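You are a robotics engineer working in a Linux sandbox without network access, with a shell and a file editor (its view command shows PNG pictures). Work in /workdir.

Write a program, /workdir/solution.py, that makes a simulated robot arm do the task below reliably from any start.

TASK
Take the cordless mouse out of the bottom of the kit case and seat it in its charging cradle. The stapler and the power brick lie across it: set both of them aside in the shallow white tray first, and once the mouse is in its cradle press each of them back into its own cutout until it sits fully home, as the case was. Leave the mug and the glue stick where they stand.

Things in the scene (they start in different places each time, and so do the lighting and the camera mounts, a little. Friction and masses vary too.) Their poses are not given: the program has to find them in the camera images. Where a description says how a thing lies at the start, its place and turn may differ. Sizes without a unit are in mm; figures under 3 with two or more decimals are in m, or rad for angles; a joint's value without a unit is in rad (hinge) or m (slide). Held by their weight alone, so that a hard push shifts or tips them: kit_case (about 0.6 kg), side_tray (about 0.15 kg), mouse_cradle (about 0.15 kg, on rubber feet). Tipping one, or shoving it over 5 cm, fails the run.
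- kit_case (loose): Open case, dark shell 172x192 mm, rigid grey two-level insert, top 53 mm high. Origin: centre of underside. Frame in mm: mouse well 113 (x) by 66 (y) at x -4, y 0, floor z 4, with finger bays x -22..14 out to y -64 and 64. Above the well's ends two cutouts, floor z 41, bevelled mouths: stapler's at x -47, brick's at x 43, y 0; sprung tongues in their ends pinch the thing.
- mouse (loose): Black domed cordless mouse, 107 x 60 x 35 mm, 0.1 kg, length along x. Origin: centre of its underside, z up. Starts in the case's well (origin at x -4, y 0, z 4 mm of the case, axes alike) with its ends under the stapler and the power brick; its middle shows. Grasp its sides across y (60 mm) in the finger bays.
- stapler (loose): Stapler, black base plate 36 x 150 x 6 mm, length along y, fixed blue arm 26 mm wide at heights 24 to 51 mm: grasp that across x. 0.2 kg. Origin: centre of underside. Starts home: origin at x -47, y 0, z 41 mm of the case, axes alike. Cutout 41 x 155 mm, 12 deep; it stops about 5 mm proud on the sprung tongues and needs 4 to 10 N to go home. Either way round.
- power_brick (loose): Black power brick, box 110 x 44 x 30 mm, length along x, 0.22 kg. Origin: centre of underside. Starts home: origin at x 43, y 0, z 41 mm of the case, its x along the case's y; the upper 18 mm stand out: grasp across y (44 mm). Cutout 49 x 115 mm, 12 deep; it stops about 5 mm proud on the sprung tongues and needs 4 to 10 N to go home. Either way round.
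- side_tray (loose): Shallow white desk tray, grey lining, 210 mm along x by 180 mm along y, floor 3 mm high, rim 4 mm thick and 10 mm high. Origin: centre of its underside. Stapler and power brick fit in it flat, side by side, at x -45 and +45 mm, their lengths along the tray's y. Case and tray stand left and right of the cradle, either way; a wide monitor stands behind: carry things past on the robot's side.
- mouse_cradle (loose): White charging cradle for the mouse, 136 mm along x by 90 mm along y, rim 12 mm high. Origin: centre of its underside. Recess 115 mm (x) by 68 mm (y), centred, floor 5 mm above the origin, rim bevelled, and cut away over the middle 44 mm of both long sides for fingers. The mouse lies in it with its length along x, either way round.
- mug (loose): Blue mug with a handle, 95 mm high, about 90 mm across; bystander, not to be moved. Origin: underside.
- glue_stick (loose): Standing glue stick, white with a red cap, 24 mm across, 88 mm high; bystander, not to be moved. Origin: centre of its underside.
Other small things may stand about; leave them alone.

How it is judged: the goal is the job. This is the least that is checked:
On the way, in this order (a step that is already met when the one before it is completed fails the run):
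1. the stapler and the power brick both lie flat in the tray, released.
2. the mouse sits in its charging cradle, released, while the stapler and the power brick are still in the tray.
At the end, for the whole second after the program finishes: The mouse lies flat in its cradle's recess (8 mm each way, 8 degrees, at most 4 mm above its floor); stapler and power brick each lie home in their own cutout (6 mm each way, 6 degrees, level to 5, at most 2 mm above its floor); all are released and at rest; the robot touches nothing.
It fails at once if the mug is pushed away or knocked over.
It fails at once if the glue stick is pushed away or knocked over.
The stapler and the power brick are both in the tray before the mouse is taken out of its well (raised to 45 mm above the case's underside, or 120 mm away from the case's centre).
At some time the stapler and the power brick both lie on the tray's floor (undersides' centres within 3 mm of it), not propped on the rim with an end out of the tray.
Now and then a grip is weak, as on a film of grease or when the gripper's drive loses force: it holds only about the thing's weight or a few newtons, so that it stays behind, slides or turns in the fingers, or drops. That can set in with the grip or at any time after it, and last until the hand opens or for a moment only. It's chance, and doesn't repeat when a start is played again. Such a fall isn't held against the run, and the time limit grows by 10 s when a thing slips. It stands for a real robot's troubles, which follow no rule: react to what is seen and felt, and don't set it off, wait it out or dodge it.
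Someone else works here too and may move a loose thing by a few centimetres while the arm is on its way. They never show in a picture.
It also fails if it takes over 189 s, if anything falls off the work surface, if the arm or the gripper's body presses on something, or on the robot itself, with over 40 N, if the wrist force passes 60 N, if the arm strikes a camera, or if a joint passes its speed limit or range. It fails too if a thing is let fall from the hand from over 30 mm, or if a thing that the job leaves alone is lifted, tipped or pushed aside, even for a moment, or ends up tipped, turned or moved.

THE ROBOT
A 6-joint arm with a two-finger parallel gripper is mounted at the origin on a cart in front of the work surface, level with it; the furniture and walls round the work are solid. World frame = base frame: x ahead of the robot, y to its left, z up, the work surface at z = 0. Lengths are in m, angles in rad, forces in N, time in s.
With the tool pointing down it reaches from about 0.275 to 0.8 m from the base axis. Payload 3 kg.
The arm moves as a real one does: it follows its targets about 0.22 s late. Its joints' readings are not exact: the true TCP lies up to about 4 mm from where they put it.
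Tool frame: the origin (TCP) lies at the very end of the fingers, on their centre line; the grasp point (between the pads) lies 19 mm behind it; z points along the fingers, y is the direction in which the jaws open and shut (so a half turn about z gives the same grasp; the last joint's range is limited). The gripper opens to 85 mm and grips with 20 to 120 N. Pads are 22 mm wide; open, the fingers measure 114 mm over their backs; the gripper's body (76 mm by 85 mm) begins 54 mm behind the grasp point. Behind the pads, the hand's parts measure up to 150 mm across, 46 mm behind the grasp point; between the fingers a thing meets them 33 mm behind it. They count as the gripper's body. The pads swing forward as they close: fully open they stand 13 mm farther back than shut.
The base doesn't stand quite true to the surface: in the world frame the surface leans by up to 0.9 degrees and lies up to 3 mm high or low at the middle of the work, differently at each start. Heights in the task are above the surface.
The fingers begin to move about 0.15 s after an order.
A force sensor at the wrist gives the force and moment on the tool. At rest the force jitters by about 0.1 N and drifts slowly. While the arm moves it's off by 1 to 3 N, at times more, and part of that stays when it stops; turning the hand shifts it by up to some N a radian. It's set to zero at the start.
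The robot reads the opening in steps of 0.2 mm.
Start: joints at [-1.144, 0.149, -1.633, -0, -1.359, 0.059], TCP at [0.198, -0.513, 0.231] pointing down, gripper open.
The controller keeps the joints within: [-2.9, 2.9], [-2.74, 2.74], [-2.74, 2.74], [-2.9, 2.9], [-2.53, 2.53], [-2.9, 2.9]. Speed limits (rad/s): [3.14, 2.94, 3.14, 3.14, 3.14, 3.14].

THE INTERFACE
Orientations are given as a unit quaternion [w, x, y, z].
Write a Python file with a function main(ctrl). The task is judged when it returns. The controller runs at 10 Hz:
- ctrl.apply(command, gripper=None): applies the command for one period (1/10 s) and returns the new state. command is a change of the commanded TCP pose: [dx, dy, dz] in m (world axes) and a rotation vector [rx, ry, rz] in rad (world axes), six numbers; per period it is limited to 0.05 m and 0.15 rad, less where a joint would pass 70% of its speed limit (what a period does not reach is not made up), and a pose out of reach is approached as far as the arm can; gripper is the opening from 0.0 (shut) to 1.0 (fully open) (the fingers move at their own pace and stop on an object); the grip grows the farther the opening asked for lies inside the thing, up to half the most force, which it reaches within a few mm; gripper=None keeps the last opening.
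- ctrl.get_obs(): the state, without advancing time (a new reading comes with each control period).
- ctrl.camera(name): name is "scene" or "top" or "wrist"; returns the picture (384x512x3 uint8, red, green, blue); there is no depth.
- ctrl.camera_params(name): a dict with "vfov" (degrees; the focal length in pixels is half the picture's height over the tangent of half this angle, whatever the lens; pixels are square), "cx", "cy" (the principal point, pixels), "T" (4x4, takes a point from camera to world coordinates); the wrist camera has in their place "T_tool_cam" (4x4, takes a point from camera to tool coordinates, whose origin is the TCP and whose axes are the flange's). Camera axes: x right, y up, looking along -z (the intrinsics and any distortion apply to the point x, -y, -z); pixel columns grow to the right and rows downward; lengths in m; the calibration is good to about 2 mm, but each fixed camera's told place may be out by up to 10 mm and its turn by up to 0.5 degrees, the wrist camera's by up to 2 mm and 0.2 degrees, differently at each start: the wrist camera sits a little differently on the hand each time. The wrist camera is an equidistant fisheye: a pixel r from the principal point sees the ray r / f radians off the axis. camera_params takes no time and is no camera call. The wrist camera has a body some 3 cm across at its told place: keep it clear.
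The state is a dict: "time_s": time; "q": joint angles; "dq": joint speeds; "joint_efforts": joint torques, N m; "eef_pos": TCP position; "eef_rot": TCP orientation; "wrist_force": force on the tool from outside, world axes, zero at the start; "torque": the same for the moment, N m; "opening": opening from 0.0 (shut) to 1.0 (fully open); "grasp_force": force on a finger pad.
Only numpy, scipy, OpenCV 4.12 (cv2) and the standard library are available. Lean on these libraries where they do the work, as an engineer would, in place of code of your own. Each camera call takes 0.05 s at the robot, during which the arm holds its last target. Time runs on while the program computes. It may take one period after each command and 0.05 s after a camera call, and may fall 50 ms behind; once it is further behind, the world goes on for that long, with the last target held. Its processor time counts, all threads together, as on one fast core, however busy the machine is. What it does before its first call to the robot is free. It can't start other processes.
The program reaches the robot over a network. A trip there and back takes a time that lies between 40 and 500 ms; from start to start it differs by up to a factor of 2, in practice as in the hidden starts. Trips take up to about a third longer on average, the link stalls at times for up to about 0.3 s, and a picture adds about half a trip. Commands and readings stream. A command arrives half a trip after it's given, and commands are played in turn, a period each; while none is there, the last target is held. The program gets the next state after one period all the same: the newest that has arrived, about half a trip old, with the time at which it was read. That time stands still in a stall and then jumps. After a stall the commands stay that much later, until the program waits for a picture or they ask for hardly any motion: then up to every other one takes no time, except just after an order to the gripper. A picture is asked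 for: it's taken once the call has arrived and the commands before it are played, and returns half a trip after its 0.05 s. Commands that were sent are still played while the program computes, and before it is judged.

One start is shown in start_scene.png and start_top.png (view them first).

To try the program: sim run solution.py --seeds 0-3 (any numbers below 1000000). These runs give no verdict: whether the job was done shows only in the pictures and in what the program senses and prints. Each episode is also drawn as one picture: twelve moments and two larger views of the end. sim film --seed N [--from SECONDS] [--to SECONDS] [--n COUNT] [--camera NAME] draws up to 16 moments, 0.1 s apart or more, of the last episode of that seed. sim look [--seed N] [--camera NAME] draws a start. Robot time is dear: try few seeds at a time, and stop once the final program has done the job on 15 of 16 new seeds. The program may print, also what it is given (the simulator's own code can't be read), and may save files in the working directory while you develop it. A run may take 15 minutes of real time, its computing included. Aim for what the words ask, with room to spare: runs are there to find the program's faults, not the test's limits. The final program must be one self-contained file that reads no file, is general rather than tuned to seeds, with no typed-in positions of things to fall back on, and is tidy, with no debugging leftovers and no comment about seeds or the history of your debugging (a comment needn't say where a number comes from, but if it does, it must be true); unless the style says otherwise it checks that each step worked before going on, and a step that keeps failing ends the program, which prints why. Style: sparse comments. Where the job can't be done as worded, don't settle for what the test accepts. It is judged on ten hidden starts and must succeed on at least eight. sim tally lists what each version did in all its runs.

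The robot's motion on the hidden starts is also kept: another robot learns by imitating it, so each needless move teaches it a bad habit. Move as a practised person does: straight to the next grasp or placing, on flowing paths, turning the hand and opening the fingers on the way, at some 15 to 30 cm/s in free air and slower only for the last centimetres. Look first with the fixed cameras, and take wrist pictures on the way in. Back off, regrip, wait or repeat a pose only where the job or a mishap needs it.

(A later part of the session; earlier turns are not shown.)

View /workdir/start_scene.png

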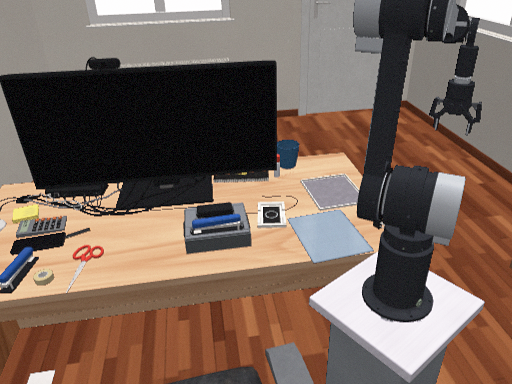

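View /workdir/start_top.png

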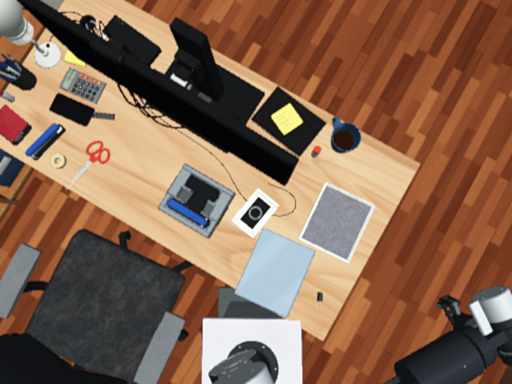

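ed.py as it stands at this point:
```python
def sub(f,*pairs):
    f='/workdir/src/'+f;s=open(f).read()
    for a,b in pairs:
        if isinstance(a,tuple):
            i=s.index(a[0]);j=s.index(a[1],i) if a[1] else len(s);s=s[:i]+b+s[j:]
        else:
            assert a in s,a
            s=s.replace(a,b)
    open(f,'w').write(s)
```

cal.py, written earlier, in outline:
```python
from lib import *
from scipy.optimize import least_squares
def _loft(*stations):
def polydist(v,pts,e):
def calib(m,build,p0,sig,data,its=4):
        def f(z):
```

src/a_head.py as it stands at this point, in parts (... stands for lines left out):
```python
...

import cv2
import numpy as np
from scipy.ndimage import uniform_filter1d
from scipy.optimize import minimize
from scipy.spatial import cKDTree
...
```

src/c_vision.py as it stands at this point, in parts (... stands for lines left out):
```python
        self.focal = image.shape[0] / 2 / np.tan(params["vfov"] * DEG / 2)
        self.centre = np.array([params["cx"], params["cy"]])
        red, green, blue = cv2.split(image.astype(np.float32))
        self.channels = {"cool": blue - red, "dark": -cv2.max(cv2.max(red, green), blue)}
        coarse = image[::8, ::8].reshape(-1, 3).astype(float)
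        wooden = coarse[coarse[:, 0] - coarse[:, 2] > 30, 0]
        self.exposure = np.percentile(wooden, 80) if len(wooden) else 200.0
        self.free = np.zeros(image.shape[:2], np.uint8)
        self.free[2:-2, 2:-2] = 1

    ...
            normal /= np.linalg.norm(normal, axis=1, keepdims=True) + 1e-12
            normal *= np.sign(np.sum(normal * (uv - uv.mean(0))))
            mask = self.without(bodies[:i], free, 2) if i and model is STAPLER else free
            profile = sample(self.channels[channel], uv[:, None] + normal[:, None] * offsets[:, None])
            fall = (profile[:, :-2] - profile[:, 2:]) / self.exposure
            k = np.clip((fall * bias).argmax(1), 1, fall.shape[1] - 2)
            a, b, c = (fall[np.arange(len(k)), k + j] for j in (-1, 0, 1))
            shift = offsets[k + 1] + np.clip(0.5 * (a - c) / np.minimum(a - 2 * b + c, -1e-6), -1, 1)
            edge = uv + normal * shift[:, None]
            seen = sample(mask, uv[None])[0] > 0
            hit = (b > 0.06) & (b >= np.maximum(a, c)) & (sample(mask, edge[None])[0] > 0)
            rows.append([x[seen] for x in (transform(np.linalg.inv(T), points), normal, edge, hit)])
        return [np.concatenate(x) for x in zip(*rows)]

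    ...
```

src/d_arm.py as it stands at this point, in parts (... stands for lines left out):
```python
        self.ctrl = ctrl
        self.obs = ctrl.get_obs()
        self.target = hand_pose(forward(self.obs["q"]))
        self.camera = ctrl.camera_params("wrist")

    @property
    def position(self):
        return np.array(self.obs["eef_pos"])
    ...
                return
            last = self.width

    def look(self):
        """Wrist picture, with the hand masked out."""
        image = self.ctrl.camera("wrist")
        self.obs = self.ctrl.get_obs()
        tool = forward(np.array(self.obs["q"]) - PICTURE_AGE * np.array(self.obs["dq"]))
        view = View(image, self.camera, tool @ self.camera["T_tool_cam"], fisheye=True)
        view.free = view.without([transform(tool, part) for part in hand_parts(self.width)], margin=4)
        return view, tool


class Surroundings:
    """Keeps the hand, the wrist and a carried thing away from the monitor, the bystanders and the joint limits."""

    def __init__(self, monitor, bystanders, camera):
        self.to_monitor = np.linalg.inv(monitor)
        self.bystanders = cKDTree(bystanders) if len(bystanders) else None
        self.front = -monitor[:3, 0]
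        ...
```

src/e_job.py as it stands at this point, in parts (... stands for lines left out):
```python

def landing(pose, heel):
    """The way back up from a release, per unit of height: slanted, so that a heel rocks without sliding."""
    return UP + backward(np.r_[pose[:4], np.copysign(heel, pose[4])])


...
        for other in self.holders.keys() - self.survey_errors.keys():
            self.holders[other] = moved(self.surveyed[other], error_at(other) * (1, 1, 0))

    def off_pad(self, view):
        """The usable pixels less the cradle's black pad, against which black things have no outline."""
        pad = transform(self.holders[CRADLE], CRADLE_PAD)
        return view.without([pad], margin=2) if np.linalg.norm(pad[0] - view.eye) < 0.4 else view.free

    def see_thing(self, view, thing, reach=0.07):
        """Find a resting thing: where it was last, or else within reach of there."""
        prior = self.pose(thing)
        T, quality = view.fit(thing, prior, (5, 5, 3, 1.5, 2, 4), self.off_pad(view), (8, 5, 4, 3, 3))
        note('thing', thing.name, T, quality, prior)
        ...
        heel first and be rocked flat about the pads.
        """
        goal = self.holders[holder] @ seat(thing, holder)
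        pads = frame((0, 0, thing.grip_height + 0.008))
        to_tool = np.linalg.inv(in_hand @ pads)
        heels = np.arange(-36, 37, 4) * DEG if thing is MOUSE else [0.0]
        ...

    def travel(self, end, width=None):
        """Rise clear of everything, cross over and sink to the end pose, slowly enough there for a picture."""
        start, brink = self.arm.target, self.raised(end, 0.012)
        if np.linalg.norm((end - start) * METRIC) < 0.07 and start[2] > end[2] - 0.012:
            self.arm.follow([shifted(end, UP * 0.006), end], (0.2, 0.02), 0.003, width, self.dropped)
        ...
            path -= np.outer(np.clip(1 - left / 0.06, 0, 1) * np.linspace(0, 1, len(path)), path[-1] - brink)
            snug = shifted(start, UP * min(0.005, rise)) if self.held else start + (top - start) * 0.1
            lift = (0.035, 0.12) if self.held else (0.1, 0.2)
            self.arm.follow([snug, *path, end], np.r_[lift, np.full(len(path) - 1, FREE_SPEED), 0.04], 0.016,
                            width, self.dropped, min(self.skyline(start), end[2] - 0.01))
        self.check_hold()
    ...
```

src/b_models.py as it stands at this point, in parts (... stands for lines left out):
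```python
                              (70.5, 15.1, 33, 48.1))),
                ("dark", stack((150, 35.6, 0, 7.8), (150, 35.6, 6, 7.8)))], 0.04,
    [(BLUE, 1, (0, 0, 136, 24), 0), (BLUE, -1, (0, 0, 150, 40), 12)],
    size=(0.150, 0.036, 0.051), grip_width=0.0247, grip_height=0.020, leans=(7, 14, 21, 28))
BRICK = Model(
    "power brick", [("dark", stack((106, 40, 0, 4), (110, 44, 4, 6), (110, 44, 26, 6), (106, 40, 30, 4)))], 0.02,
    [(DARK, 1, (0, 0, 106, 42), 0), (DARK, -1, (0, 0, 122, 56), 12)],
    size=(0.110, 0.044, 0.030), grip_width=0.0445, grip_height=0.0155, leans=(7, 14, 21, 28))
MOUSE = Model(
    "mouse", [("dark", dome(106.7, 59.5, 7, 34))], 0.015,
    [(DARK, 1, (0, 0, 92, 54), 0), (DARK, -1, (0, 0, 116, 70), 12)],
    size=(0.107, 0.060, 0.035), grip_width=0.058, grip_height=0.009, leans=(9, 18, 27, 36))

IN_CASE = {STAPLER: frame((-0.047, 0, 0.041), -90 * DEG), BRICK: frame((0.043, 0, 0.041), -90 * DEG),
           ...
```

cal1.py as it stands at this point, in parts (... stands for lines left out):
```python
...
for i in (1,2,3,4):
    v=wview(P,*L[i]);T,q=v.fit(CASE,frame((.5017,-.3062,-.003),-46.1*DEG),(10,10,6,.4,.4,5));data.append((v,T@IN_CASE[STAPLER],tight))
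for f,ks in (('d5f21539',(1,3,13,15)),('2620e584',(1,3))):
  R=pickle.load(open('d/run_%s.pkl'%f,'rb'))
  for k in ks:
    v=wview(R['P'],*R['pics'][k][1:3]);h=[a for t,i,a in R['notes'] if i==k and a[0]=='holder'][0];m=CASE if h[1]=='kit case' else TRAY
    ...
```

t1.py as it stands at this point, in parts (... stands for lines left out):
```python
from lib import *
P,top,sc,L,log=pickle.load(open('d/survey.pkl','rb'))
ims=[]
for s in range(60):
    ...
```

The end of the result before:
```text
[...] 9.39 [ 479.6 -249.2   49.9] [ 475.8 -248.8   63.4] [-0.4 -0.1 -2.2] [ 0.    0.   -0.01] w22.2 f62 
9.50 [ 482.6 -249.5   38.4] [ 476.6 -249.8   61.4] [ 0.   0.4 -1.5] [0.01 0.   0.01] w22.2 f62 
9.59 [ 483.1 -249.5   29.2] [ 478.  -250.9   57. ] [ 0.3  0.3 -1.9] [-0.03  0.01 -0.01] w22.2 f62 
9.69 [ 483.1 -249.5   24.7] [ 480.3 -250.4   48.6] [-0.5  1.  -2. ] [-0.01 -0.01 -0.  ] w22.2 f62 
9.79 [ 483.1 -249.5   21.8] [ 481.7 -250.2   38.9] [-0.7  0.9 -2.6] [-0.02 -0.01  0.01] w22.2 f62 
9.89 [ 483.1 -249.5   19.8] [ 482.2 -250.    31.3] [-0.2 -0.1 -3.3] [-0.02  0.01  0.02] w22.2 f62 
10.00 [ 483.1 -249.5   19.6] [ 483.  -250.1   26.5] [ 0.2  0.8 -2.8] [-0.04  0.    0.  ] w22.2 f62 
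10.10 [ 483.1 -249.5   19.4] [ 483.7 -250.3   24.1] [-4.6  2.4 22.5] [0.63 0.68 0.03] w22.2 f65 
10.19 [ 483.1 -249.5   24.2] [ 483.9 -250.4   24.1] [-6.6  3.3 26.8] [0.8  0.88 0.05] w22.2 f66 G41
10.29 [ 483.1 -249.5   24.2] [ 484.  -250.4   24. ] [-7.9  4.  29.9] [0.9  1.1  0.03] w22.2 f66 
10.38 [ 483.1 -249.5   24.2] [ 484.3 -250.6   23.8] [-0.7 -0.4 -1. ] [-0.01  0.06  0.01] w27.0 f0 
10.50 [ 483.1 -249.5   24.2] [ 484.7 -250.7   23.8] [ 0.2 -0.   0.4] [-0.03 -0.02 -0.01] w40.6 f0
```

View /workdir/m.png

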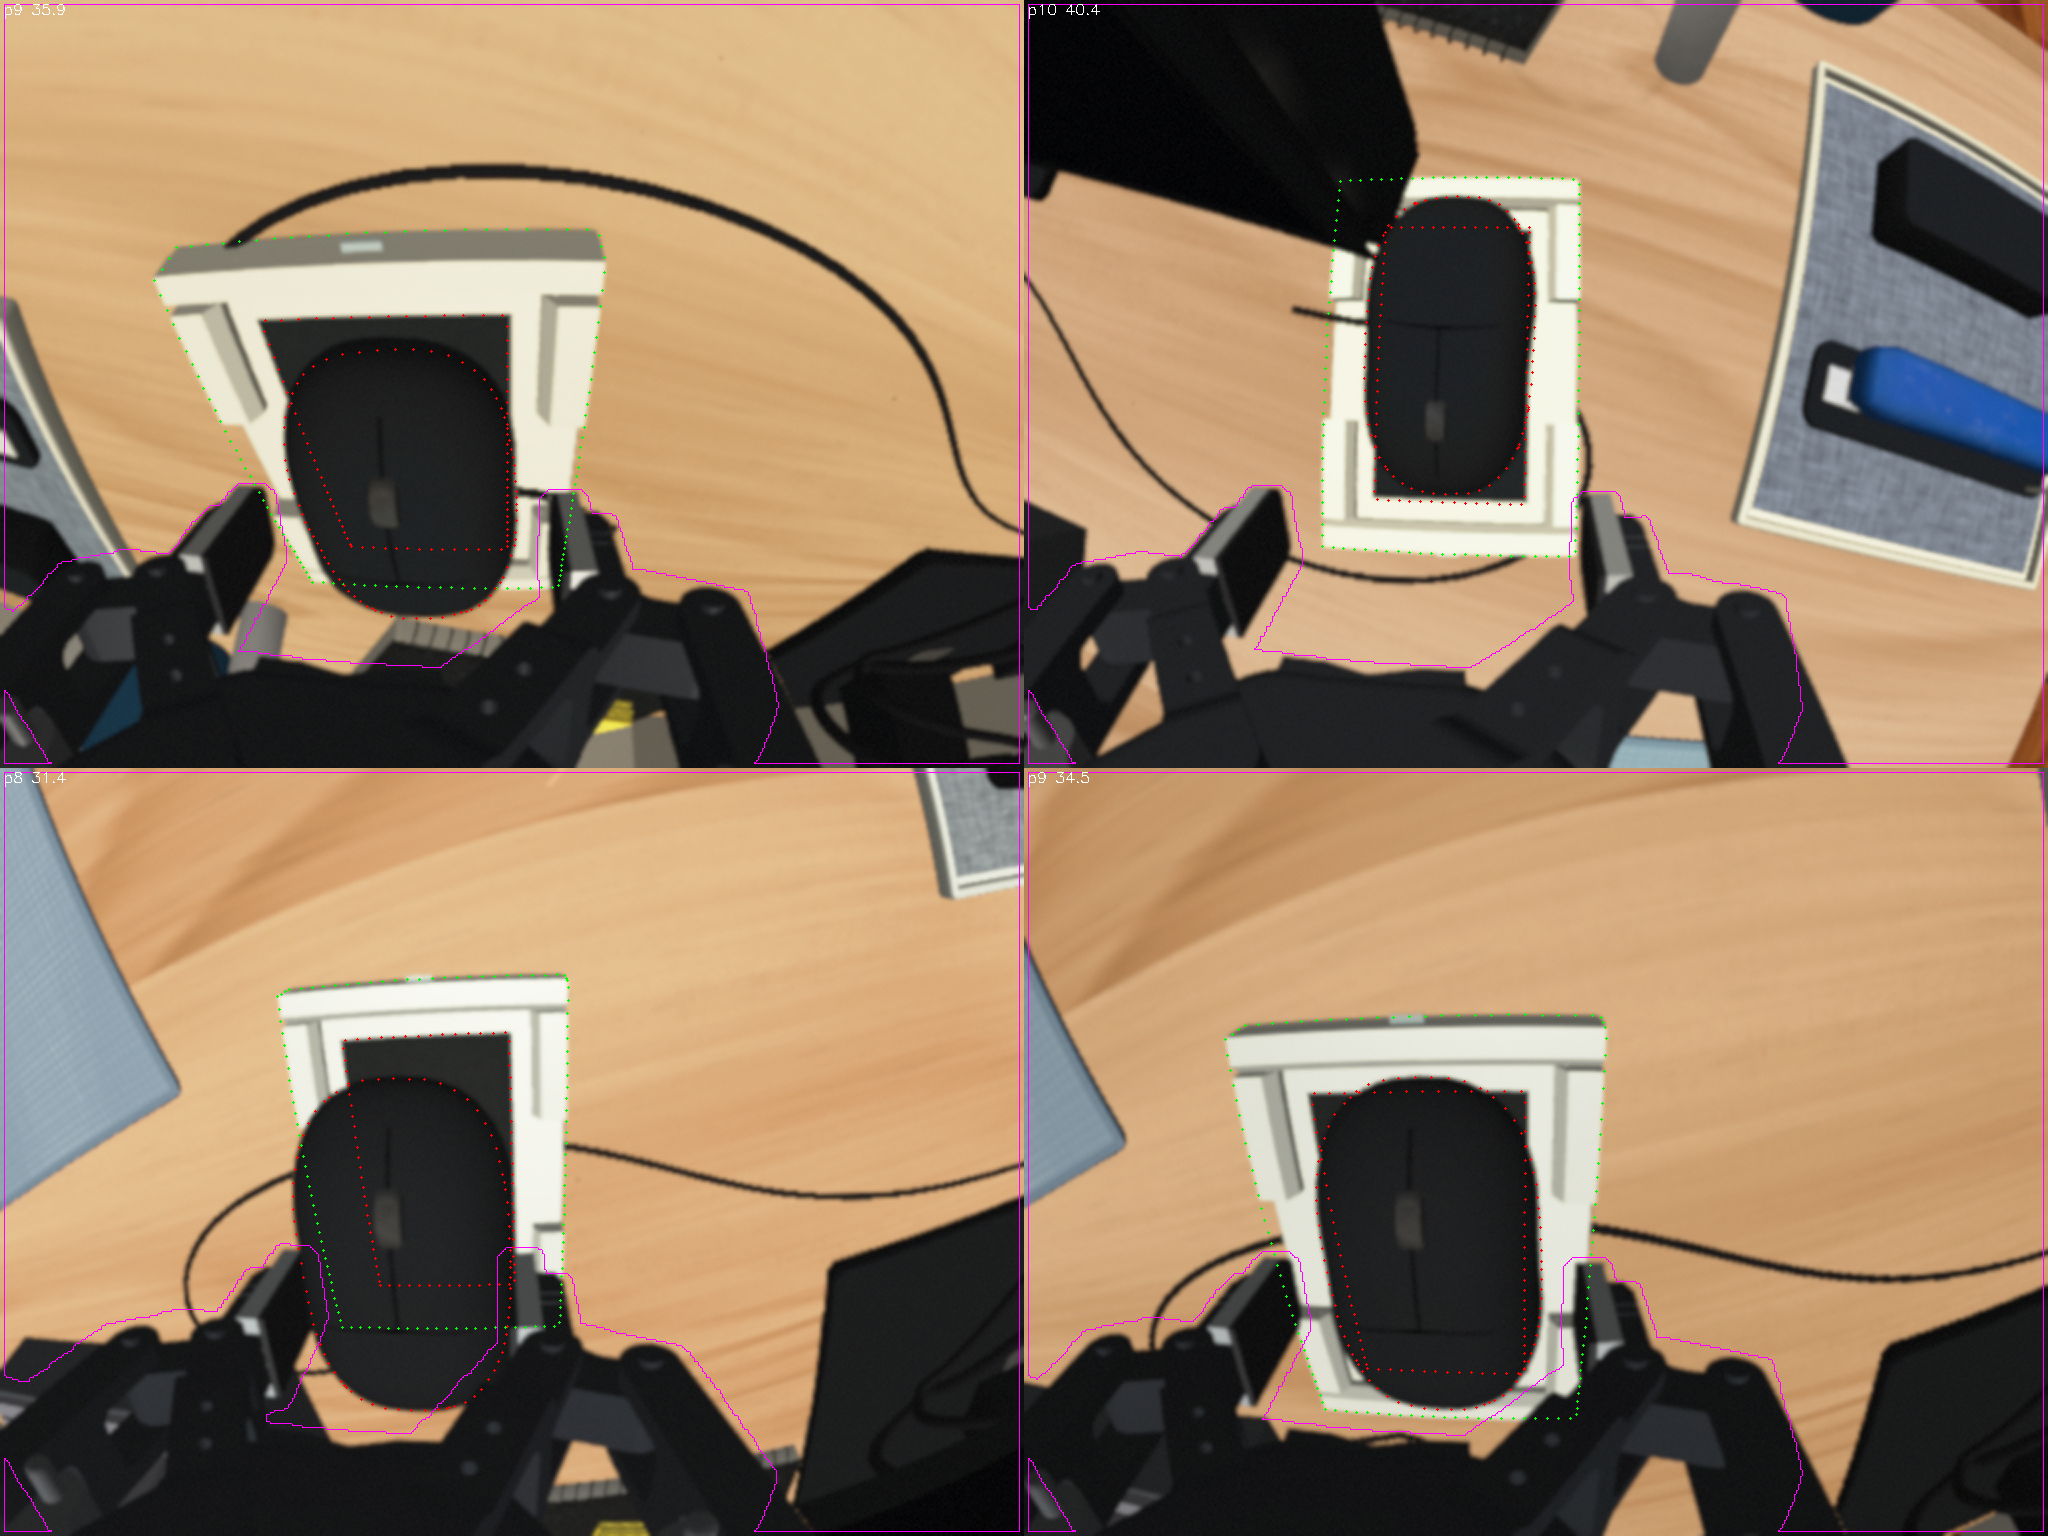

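```bash
cd /workdir; python3 - <<'E'
from ed import sub
sub('a_head.py',("from scipy.ndimage","from scipy.interpolate import CubicHermiteSpline\nfrom scipy.ndimage"))
sub('c_vision.py',
('''        self.channels = {"cool": blue - red, "dark": -cv2.max(cv2.max(red, green), blue)}
''',''),
('''        self.free = np.zeros''','''        self.channels = {"cool": (blue - red) / self.exposure, "blue": (blue - red) / (blue + red + 40),
                         "dark": cv2.max(cv2.max(red, green), blue) / -self.exposure}
        self.free = np.zeros'''),
(("            profile = sample(","            k = np.clip"),'''            lines = uv[:, None] + normal[:, None] * offsets[:, None]
            profile, usable = sample(self.channels[channel], lines), sample(mask, lines[:, 1:-1])
            fall = profile[:, :-2] - profile[:, 2:]
'''),
("(fall * bias).argmax(1)","(fall * bias * usable).argmax(1)"),
("            seen = sample(mask, uv[None])[0] > 0\n            hit = (b > 0.06) & (b >= np.maximum(a, c)) & (sample(mask, edge[None])[0] > 0)\n",
"            seen = usable[:, reach] > 0\n            hit = (b > (0.025 if model is MOUSE else 0.06)) & (b >= np.maximum(a, c))\n"))
sub('d_arm.py',(("    def look(self):","        view = View(image"),'''    def look(self):
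        """Wrist picture, with the hand masked out. One whose moment a stall of the link has blurred is retaken."""
        for _ in range(3):
            before = self.obs
            image = self.ctrl.camera("wrist")
            self.obs = self.ctrl.get_obs()
            elapsed = self.obs["time_s"] - before["time_s"]
            self.picture_time = min(self.picture_time, max(elapsed, 0.15))
            moving = np.linalg.norm(self.position - before["eef_pos"]) > 2 * MM
            if not moving or 0.05 < elapsed < self.picture_time + 0.075:
                break
        span = max(elapsed, PICTURE_AGE)
        motion = CubicHermiteSpline((-span, 0), (before["q"], self.obs["q"]), (before["dq"], self.obs["dq"]))
        tool = forward(motion(-PICTURE_AGE))
'''),('''        self.camera = ctrl.camera_params("wrist")
''','''        self.camera = ctrl.camera_params("wrist")
        self.picture_time = 0.2
'''))
sub('e_job.py',(("    def off_pad(","    def see_thing("),'''    def off_pad(self, view):
        """The usable pixels less the edge of the cradle's black pad, which could pass for a black thing's."""
        pad, free = transform(self.holders[CRADLE], CRADLE_PAD), view.free.copy()
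        if np.linalg.norm(pad[0] - view.eye) < 0.4:
            cv2.polylines(free, [view.project(view.outline(pad, 0.002)[0]).round().astype(np.int32)], True, 0, 6)
        return free

'''),
("pads = frame((0, 0, thing.grip_height + 0.008))","pads = frame((0, 0, 0.003))"),
("np.copysign(heel, pose[4])","np.copysign(heel / 2, pose[4])"),
("self.raised(end, 0.012)","self.raised(end, 0.014)"),("FREE_SPEED), 0.04]","FREE_SPEED), 0.033]"))
sub('b_models.py',("grip_width=0.0445,","grip_width=0.0442,"),("grip_width=0.0247,","grip_width=0.0243,"),("grip_width=0.058,","grip_width=0.0577,"))
E
cat >> lib.py <<'E'
def rview(R,k):
    n,im,o,j=R['pics'][k];b=R['pics'][k-1][2] if R['pics'][k-1][3]==j else R['obs'][j-1][2];P=R['P']
    span=max(o['time_s']-b['time_s'],PICTURE_AGE);tool=forward(CubicHermiteSpline((-span,0),(b['q'],o['q']),(b['dq'],o['dq']))(-PICTURE_AGE))
    v=View(im,P['wrist'],tool@P['wrist']['T_tool_cam'],True);v.free=v.without([transform(tool,p) for p in hand_parts(o['opening']*.085)],margin=4);v.tool=tool;return v
MM_={m.name:m for m in(CASE,TRAY,CRADLE,STAPLER,BRICK,MOUSE)}
def offpad(v,T):
    f=v.free.copy();cv2.polylines(f,[v.project(v.outline(transform(T,CRADLE_PAD),0.002)[0]).round().astype(np.int32)],True,0,6);return f
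def dataset(files,thing):
    "views with a trusted height: at home, set down, or held (height from the touchdown)"
    out=[]
    for f in files:
        R=pickle.load(open(f,'rb'));N=R['notes']
        for n,(t,k,a) in enumerate(N):
            if a[0] not in('home','thing','held') or a[1]!=thing.name:continue
            hs=[b for _,k2,b in N if k2==k and b[0]=='holder']
            if not hs:continue
            h=MM_[hs[0][1]];v=rview(R,k)
            H,q=v.fit(h,hs[0][2],(10,10,5,.4,.4,5),v.without([transform(a[2],p) for _,p in thing.parts],margin=5))
            if h is CRADLE:v.free=offpad(v,H)
            if a[0]=='held':
                nx=[(k2,b) for _,k2,b in N[n:] if k2==k+1 and b[0]=='holder'];g=[(t2,b) for t2,k2,b in N[n:] if k2==k and b[0]=='gap'];rel=[b for t2,k2,b in N[n:] if k2==k and b[0]=='release']
                if not g or not np.isfinite(g[0][1][1]) or rel[0][2]!=0:continue
                o=[o for c,_,o in R['obs'] if o['time_s']<=g[0][0]][-1]
                v2=rview(R,k+1);H2=v2.fit(h,nx[0][1][2],(10,10,5,.4,.4,5),v2.without([body(thing,[b for _,k2,b in N if k2==k+1 and b[0]=='thing'][0][2])]))[0]
                T=Tof(o)@np.linalg.inv(v.tool)@a[4];dz=(H2@seat(thing,h))[2,3]-T[2,3]
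                out.append((v,moved(a[4],UP*dz),'held',f[6:10],k,a[4]))
            else:
                G=H@seat(thing,h)
                if G[:3,0]@a[2][:3,0]<0:G=G@HALF_TURN
                if a[0]=='thing':E=np.linalg.inv(G)@a[2];G=G@frame((E[0,3],E[1,3],0),heading(E))
                out.append((v,G,a[0],f[6:10],k,G))
    return out
E
cat > cal4.py <<'E'
from cal import *
import sys
files=['d/run_%s.pkl'%f for f in('d5f21539','a837fd27','f88a0006','59173e89','9f02fee7','2620e584')]
D=dataset(files,STAPLER)
def report(m,D):
    E=[]
    for v,T,kind,f,k,nom in D:
        S,q=v.fit(m,nom,(3,2,2,.3,1.5,.4) if kind=='held' else (5,5,3,1.5,2,4),reaches=(8,5,4,3,3));e=np.linalg.inv(T)@S;E.append((kind,f,k,round(e[0,3]*1e3,1),round(e[2,3]*1e3,1),round(np.degrees(-e[2,0]),1),round(q,2)))
    for kind in('held','thing','home'):print(kind,[tuple(map(float,e[3:])) for e in E if e[0]==kind])
report(STAPLER,D)
STAPLER.parts[0]=('blue',STAPLER.parts[0][1])
def build(p):return [('blue',loft(*p[:16].reshape(4,4))),('dark',stack((p[16],p[17],0,p[18]),(p[16],p[17],6,p[18])))]
sig={'held':(2,1.5,.5,.2,.5,.4),'thing':(2,2,.4,.2,.2,1),'home':(.5,.5,.4,.2,.2,.2)}
P,top,sc,L,log=pickle.load(open('d/survey.pkl','rb'));ex=[]
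for i in (2,3,4):
    v=wview(P,*L[i]);T,q=v.fit(CASE,frame((.5017,-.3062,-.003),-46.1*DEG),(10,10,6,.4,.4,5));ex.append((v,T@IN_CASE[STAPLER],sig['home']))
calib(STAPLER,build,[-71,18.8,33.2,41.1,-61.1,26.4,25.1,42.6,59.8,22,30.8,47.6,70.5,15.1,33,48.1,150,35.6,7.8],np.array([3]*16+[.5,.5,3]),[(d[0],d[1],sig[d[2]]) for d in D[::2]]+ex,3)
report(STAPLER,D)
report(BRICK,dataset(files,BRICK))
E
cat > cal5.py <<'E'
from cal import *
files=['d/run_%s.pkl'%f for f in('d5f21539','a837fd27','f88a0006','59173e89','9f02fee7','2620e584')]
D=[d for d in dataset(files,MOUSE) if not(d[3]=='9f02' and d[2]=='thing')]
for d in D:
    if d[2]=='home':v=d[0];v.free=v.without([transform(d[1],box((50,80) if d[1][:3,0]@(v.eye-d[1][:3,3])>0 else (-80,-50),(-50,50),(37,)))],margin=2)
def dome2(length,width,belt,height,square,steep,taper,slope,foot,shift):
    a=np.linspace(0,2*np.pi,40,endpoint=False);x,y=(np.sign(f)*abs(f)**square for f in(np.cos(a),np.sin(a)))
    rings=[(foot,0*x)]+[(np.cos(e)**steep,belt+(height-belt)*np.sin(e)*(1-slope*x*np.cos(e)**steep)) for e in np.arange(0,80,15)*DEG]
    return np.vstack([np.c_[length/2*k*x,width/2*k*y*(1-taper*k*x-shift*(k*x)**3),z] for k,z in rings])*MM
def build(p):return [('dark',dome2(*p[:4],*(p[4:]/30)))]
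import cal
sig={'held':(2,1.5,.5,.2,1.5,1),'thing':(3,2,.4,.2,.2,2),'home':(1.5,1,.4,.2,.2,1)}
e0=View.edges;View.edges=lambda s,m,*a:(lambda old:(setattr(MOUSE,'parts',m.parts),e0(s,MOUSE,*a),setattr(MOUSE,'parts',old))[1])(MOUSE.parts)
out=calib(MOUSE,build,[106.7,59.5,7,34,20.7,25,1.1,8,29.4,0],np.array([.5,2,3,.7,4,8,3,8,2,3]),[(d[0],d[1],sig[d[2]]) for d in D],5)
for v,T,kind,f,k,nom in D:
    S,q=v.fit(MOUSE,nom,(3,2,2,.3,1.5,1.5) if kind=='held' else (5,5,3,1.5,2,4),reaches=(8,5,4,3,3));print(kind,f,k,ps(np.linalg.inv(T)@S),q)
cv2.imwrite('m.png',grid([(255*(draw(v,[(MOUSE,T)])[200:700,200:650]/255.)**.6).astype(np.uint8) for v,T in out],5))
E
export OMP_NUM_THREADS=1; python3 cal4.py > c4.txt & python3 cal5.py; wait; cat c4.txt
```

View /workdir/m.png

```text
[106.1, 59.5, 7.0, 32.9, 21.1, 26.3, 2.4, 4.4, 29.5, -3.9] 0.31347829490090845
[106.1, 59.5, 7.2, 32.8, 21.1, 26.5, 2.4, 4.2, 29.5, -3.9] 0.28286027376842904
[106.2, 59.6, 7.0, 32.8, 21.1, 26.9, 2.4, 4.1, 29.5, -3.8] 0.2746827216081158
[106.2, 59.5, 7.1, 32.8, 21.0, 27.2, 2.3, 4.3, 29.5, -3.6] 0.27371083214049885
[106.1, 59.4, 7.3, 32.8, 21.1, 27.0, 2.4, 4.3, 29.5, -3.8] 0.2626929327821571
[[-0.3  0.3  0.1  0.   0.   0.1]
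 [-0.6 -0.8 -0.2 -0.  -1.1 -0.3]
 [ 0.5 -0.2 -0.4 -0.   0.  -0.8]
 [-0.1  0.3 -0.   0.  -0.   0.3]
 [-0.5 -1.  -0.1 -0.  -0.5 -0.2]
 [ 0.2  0.1 -0.1 -0.   0.  -0.7]
 [ 0.3  0.3  0.  -0.   0.   0. ]
 [-0.7  0.8 -0.  -0.  -1.1 -0.7]
 [ 0.1 -0.3 -0.3 -0.  -0.1  0.1]
 [ 0.  -0.3 -0.  -0.  -0.   0.1]
 [-0.6 -0.7  0.9 -0.  -0.1  0.3]
 [ 0.1  0.3  0.1  0.   0.  -0.2]
 [ 0.5 -0.7  0.2  0.  -0.   0.1]
 [-2.5  0.5  0.6  0.   0.   0.1]
 [-3.1  0.5 -0.5  0.   0.1  0.1]]
home d5f2 7 [-0.3 0.3 -0.0 | 0.1 0.2 0.0] 0.925
held d5f2 8 [-0.9 -0.3 -1.5 | -0.3 -0.3 -0.0] 0.9772727272727273
thing d5f2 9 [0.4 -0.1 -0.9 | -0.8 0.2 -0.2] 0.8448275862068966
home a837 7 [-0.1 0.2 -0.1 | 0.2 -0.6 0.1] 0.968421052631579
held a837 8 [-0.5 -1.1 0.2 | 0.0 -0.2 0.0] 0.7560975609756098
thing a837 9 [0.3 0.2 -0.6 | -0.6 0.3 -0.1] 0.8085106382978723
home f88a 7 [0.7 0.2 0.3 | 0.1 0.2 -0.3] 0.9875
held f88a 8 [-0.6 0.6 0.3 | -0.5 -1.2 -0.0] 0.9183673469387755
thing f88a 9 [0.4 -0.3 -0.1 | -0.1 -0.9 -0.1] 0.8372093023255814
home 5917 7 [0.1 -0.3 -0.2 | 0.0 -0.2 -0.2] 0.9487179487179487
thing 5917 10 [-0.8 -0.8 1.2 | -0.1 -0.1 -0.3] 0.8295454545454546
home 9f02 7 [0.2 0.2 0.2 | -0.1 0.3 -0.0] 0.927710843373494
home 2620 7 [0.2 -0.7 0.4 | 0.1 -0.3 -0.0] 0.9620253164556962
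thing 2620 9 [-2.9 0.5 0.9 | -0.1 0.6 0.2] 0.8271604938271605
thing 2620 10 [-2.1 0.2 -1.7 | -0.2 0.6 0.0] 0.9649122807017544
held [(0.5, -0.4, 0.2, 0.94), (0.1, 0.4, 0.3, 0.92), (0.9, 1.5, -0.6, 0.97), (1.5, 2.8, -0.1, 0.89), (1.1, -1.7, -0.3, 0.97), (0.2, -0.7, 0.3, 0.86), (2.1, 4.0, -1.6, 0.93), (-0.9, -0.0, 0.1, 0.92), (-0.1, 1.8, 0.0, 0.93), (-0.5, 0.6, 0.2, 0.92)]
thing [(0.2, 0.2, 0.1, 0.97), (0.7, -1.1, 0.0, 0.98), (-0.0, 1.4, -0.2, 0.9), (-0.1, 1.3, -1.0, 0.97), (0.4, 0.4, -0.3, 0.98), (-0.0, 1.3, -0.3, 0.95), (-0.1, -0.2, -0.1, 0.96), (-0.0, 0.4, -0.3, 0.96), (0.0, 0.4, -0.0, 0.96), (-0.0, 0.6, -0.2, 0.96), (-0.0, -2.1, -0.6, 0.97), (0.5, -2.1, 0.2, 0.98), (-0.0, 0.3, -0.0, 0.92), (-0.2, -0.6, -0.5, 0.96), (-0.5, -1.8, 0.1, 0.95), (-0.1, 0.6, -0.4, 0.92), (0.0, 0.3, 0.2, 0.96), (-0.2, -1.5, 0.1, 0.92)]
home [(-0.0, 0.3, -0.3, 0.93), (0.2, 1.7, -0.5, 0.95), (0.5, -0.2, -0.4, 0.96), (-0.1, -0.7, -0.3, 0.94), (0.1, 0.1, 0.1, 0.97), (-0.1, -0.4, -0.1, 0.98)]
[-70.6, 19.0, 30.4, 41.8, -60.6, 26.6, 25.5, 42.2, 60.1, 22.7, 33.4, 46.7, 70.7, 14.7, 35.6, 47.6, 150.0, 35.7, 7.9] 0.19573502958235786
[-70.6, 18.7, 30.2, 41.8, -60.8, 26.6, 25.5, 42.2, 60.1, 22.7, 33.5, 46.5, 70.7, 14.6, 35.6, 47.8, 149.9, 35.8, 7.8] 0.17393470245162093
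[-70.7, 18.8, 31.0, 41.7, -60.7, 26.6, 25.5, 42.2, 60.0, 22.7, 33.4, 46.5, 70.7, 14.7, 35.6, 47.7, 149.9, 35.8, 7.8] 0.16636509751492504
[[ 0.   0.1  0.   0.1  0.  -0.1]
 [ 0.3  0.3 -0.1  0.   0.  -0.1]
 [ 0.1 -0.  -0.  -0.1  0.3  0.1]
 [-0.1  0.2  0.5 -0.2 -0.  -0.1]
 [-0.5  0.1  0.6 -0.2 -0.1  0.1]
 [ 1.1 -1.7  0.8 -0.4  0.1  0.1]
 [-0.   0.   0.2 -0.2 -0.   0.1]
 [ 0.   0.1  0.2 -0.2 -0.   0. ]
 [ 0.4 -0.3 -0.2  0.2 -0.   0.1]
 [ 0.  -0.4 -1.   0.5 -0.   0.2]
 [ 0.3  0.3 -0.   0.1 -0.   0.1]
 [ 0.1 -0.  -0.3  0.2 -0.  -0. ]
 [-0.2  0.1 -0.1  0.  -0.   0.1]
 [-0.9 -0.1  0.1 -0.  -0.1  0.1]
 [ 0.2 -0.   0.1 -0.   0.  -0.1]
 [ 0.1  0.3  0.1 -0.2  0.  -0.1]
 [-0.4 -0.1 -0.1 -0.1  0.4 -0. ]
 [-0.1 -0.2 -0.2 -0.1  0.  -0. ]
 [-0.  -0.5  0.2 -0.1  0.2  0.2]
 [-0.1 -0.1 -0.5 -0.1 -0.   0. ]]
held [(0.5, -1.2, -0.1, 0.99), (0.1, -0.5, 0.6, 0.96), (0.6, 0.8, -0.2, 0.96), (1.4, 2.2, 0.1, 0.93), (1.0, -2.5, -0.1, 0.97), (0.1, -1.0, -0.2, 0.93), (2.1, 3.3, -1.3, 0.92), (-0.9, -0.4, -0.2, 0.89), (-0.1, 0.9, 0.1, 0.94), (-0.5, -0.2, 0.4, 0.96)]
thing [(0.2, -0.4, 0.2, 0.98), (0.6, -1.4, -0.3, 0.99), (-0.1, 1.3, -0.6, 0.92), (-0.3, 0.9, -0.4, 0.98), (0.3, -0.4, -0.1, 0.96), (-0.2, 1.0, 0.3, 0.91), (-0.1, 0.5, 0.0, 0.96), (0.0, 0.3, -0.0, 0.95), (0.1, 0.7, 0.1, 0.96), (0.0, 0.3, -0.2, 0.97), (-0.1, -2.6, -0.3, 0.98), (0.4, -2.3, -0.2, 0.98), (-0.1, 0.6, -0.6, 0.94), (-0.1, -0.5, -0.3, 0.98), (-0.5, -1.5, -0.1, 0.97), (-0.2, 0.7, -0.8, 0.91), (0.0, -0.2, 0.2, 0.97), (-0.1, -0.9, 0.1, 0.96)]
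home [(-0.0, 0.1, 0.0, 0.93), (0.2, 1.2, -0.4, 0.96), (0.4, -0.4, -0.1, 0.96), (0.0, -0.8, -0.2, 0.96), (0.2, 0.2, -0.2, 0.97), (-0.1, -0.0, 0.4, 0.93)]
held [(-0.2, 0.1, 0.2, 1.0), (0.0, -0.4, 0.1, 1.0), (0.3, 0.4, 0.1, 0.99), (0.7, 0.1, -0.2, 0.97), (1.8, 2.3, -0.8, 0.98), (0.1, 1.8, 0.4, 0.95), (-0.2, -0.3, 0.2, 1.0), (-0.9, 0.6, 0.4, 1.0), (0.5, 1.3, -0.5, 0.98), (0.8, 0.6, -0.4, 1.0)]
thing [(-0.1, 0.8, -0.1, 1.0), (-0.6, 0.4, -0.1, 0.99), (0.1, -0.0, 0.0, 0.93), (-0.1, 0.5, -0.4, 1.0), (0.7, -0.1, -0.1, 0.98), (-0.1, 0.5, -0.4, 0.94), (-0.1, 0.9, -0.1, 1.0), (0.4, 1.2, 0.4, 1.0), (0.1, 1.7, 0.1, 0.94), (-0.1, 0.3, -0.2, 1.0), (0.1, -0.5, -0.3, 1.0), (0.1, 0.5, 0.4, 0.94), (-0.2, 0.5, -0.1, 1.0), (0.1, 0.5, -0.2, 0.98)]
home [(0.1, 0.4, -0.1, 0.83), (1.0, 0.7, 0.1, 0.83), (0.1, 0.9, -0.2, 0.83), (-0.0, 0.4, -0.1, 0.85), (0.4, 1.2, -0.6, 0.78), (0.6, 0.8, -0.4, 0.8)]
```

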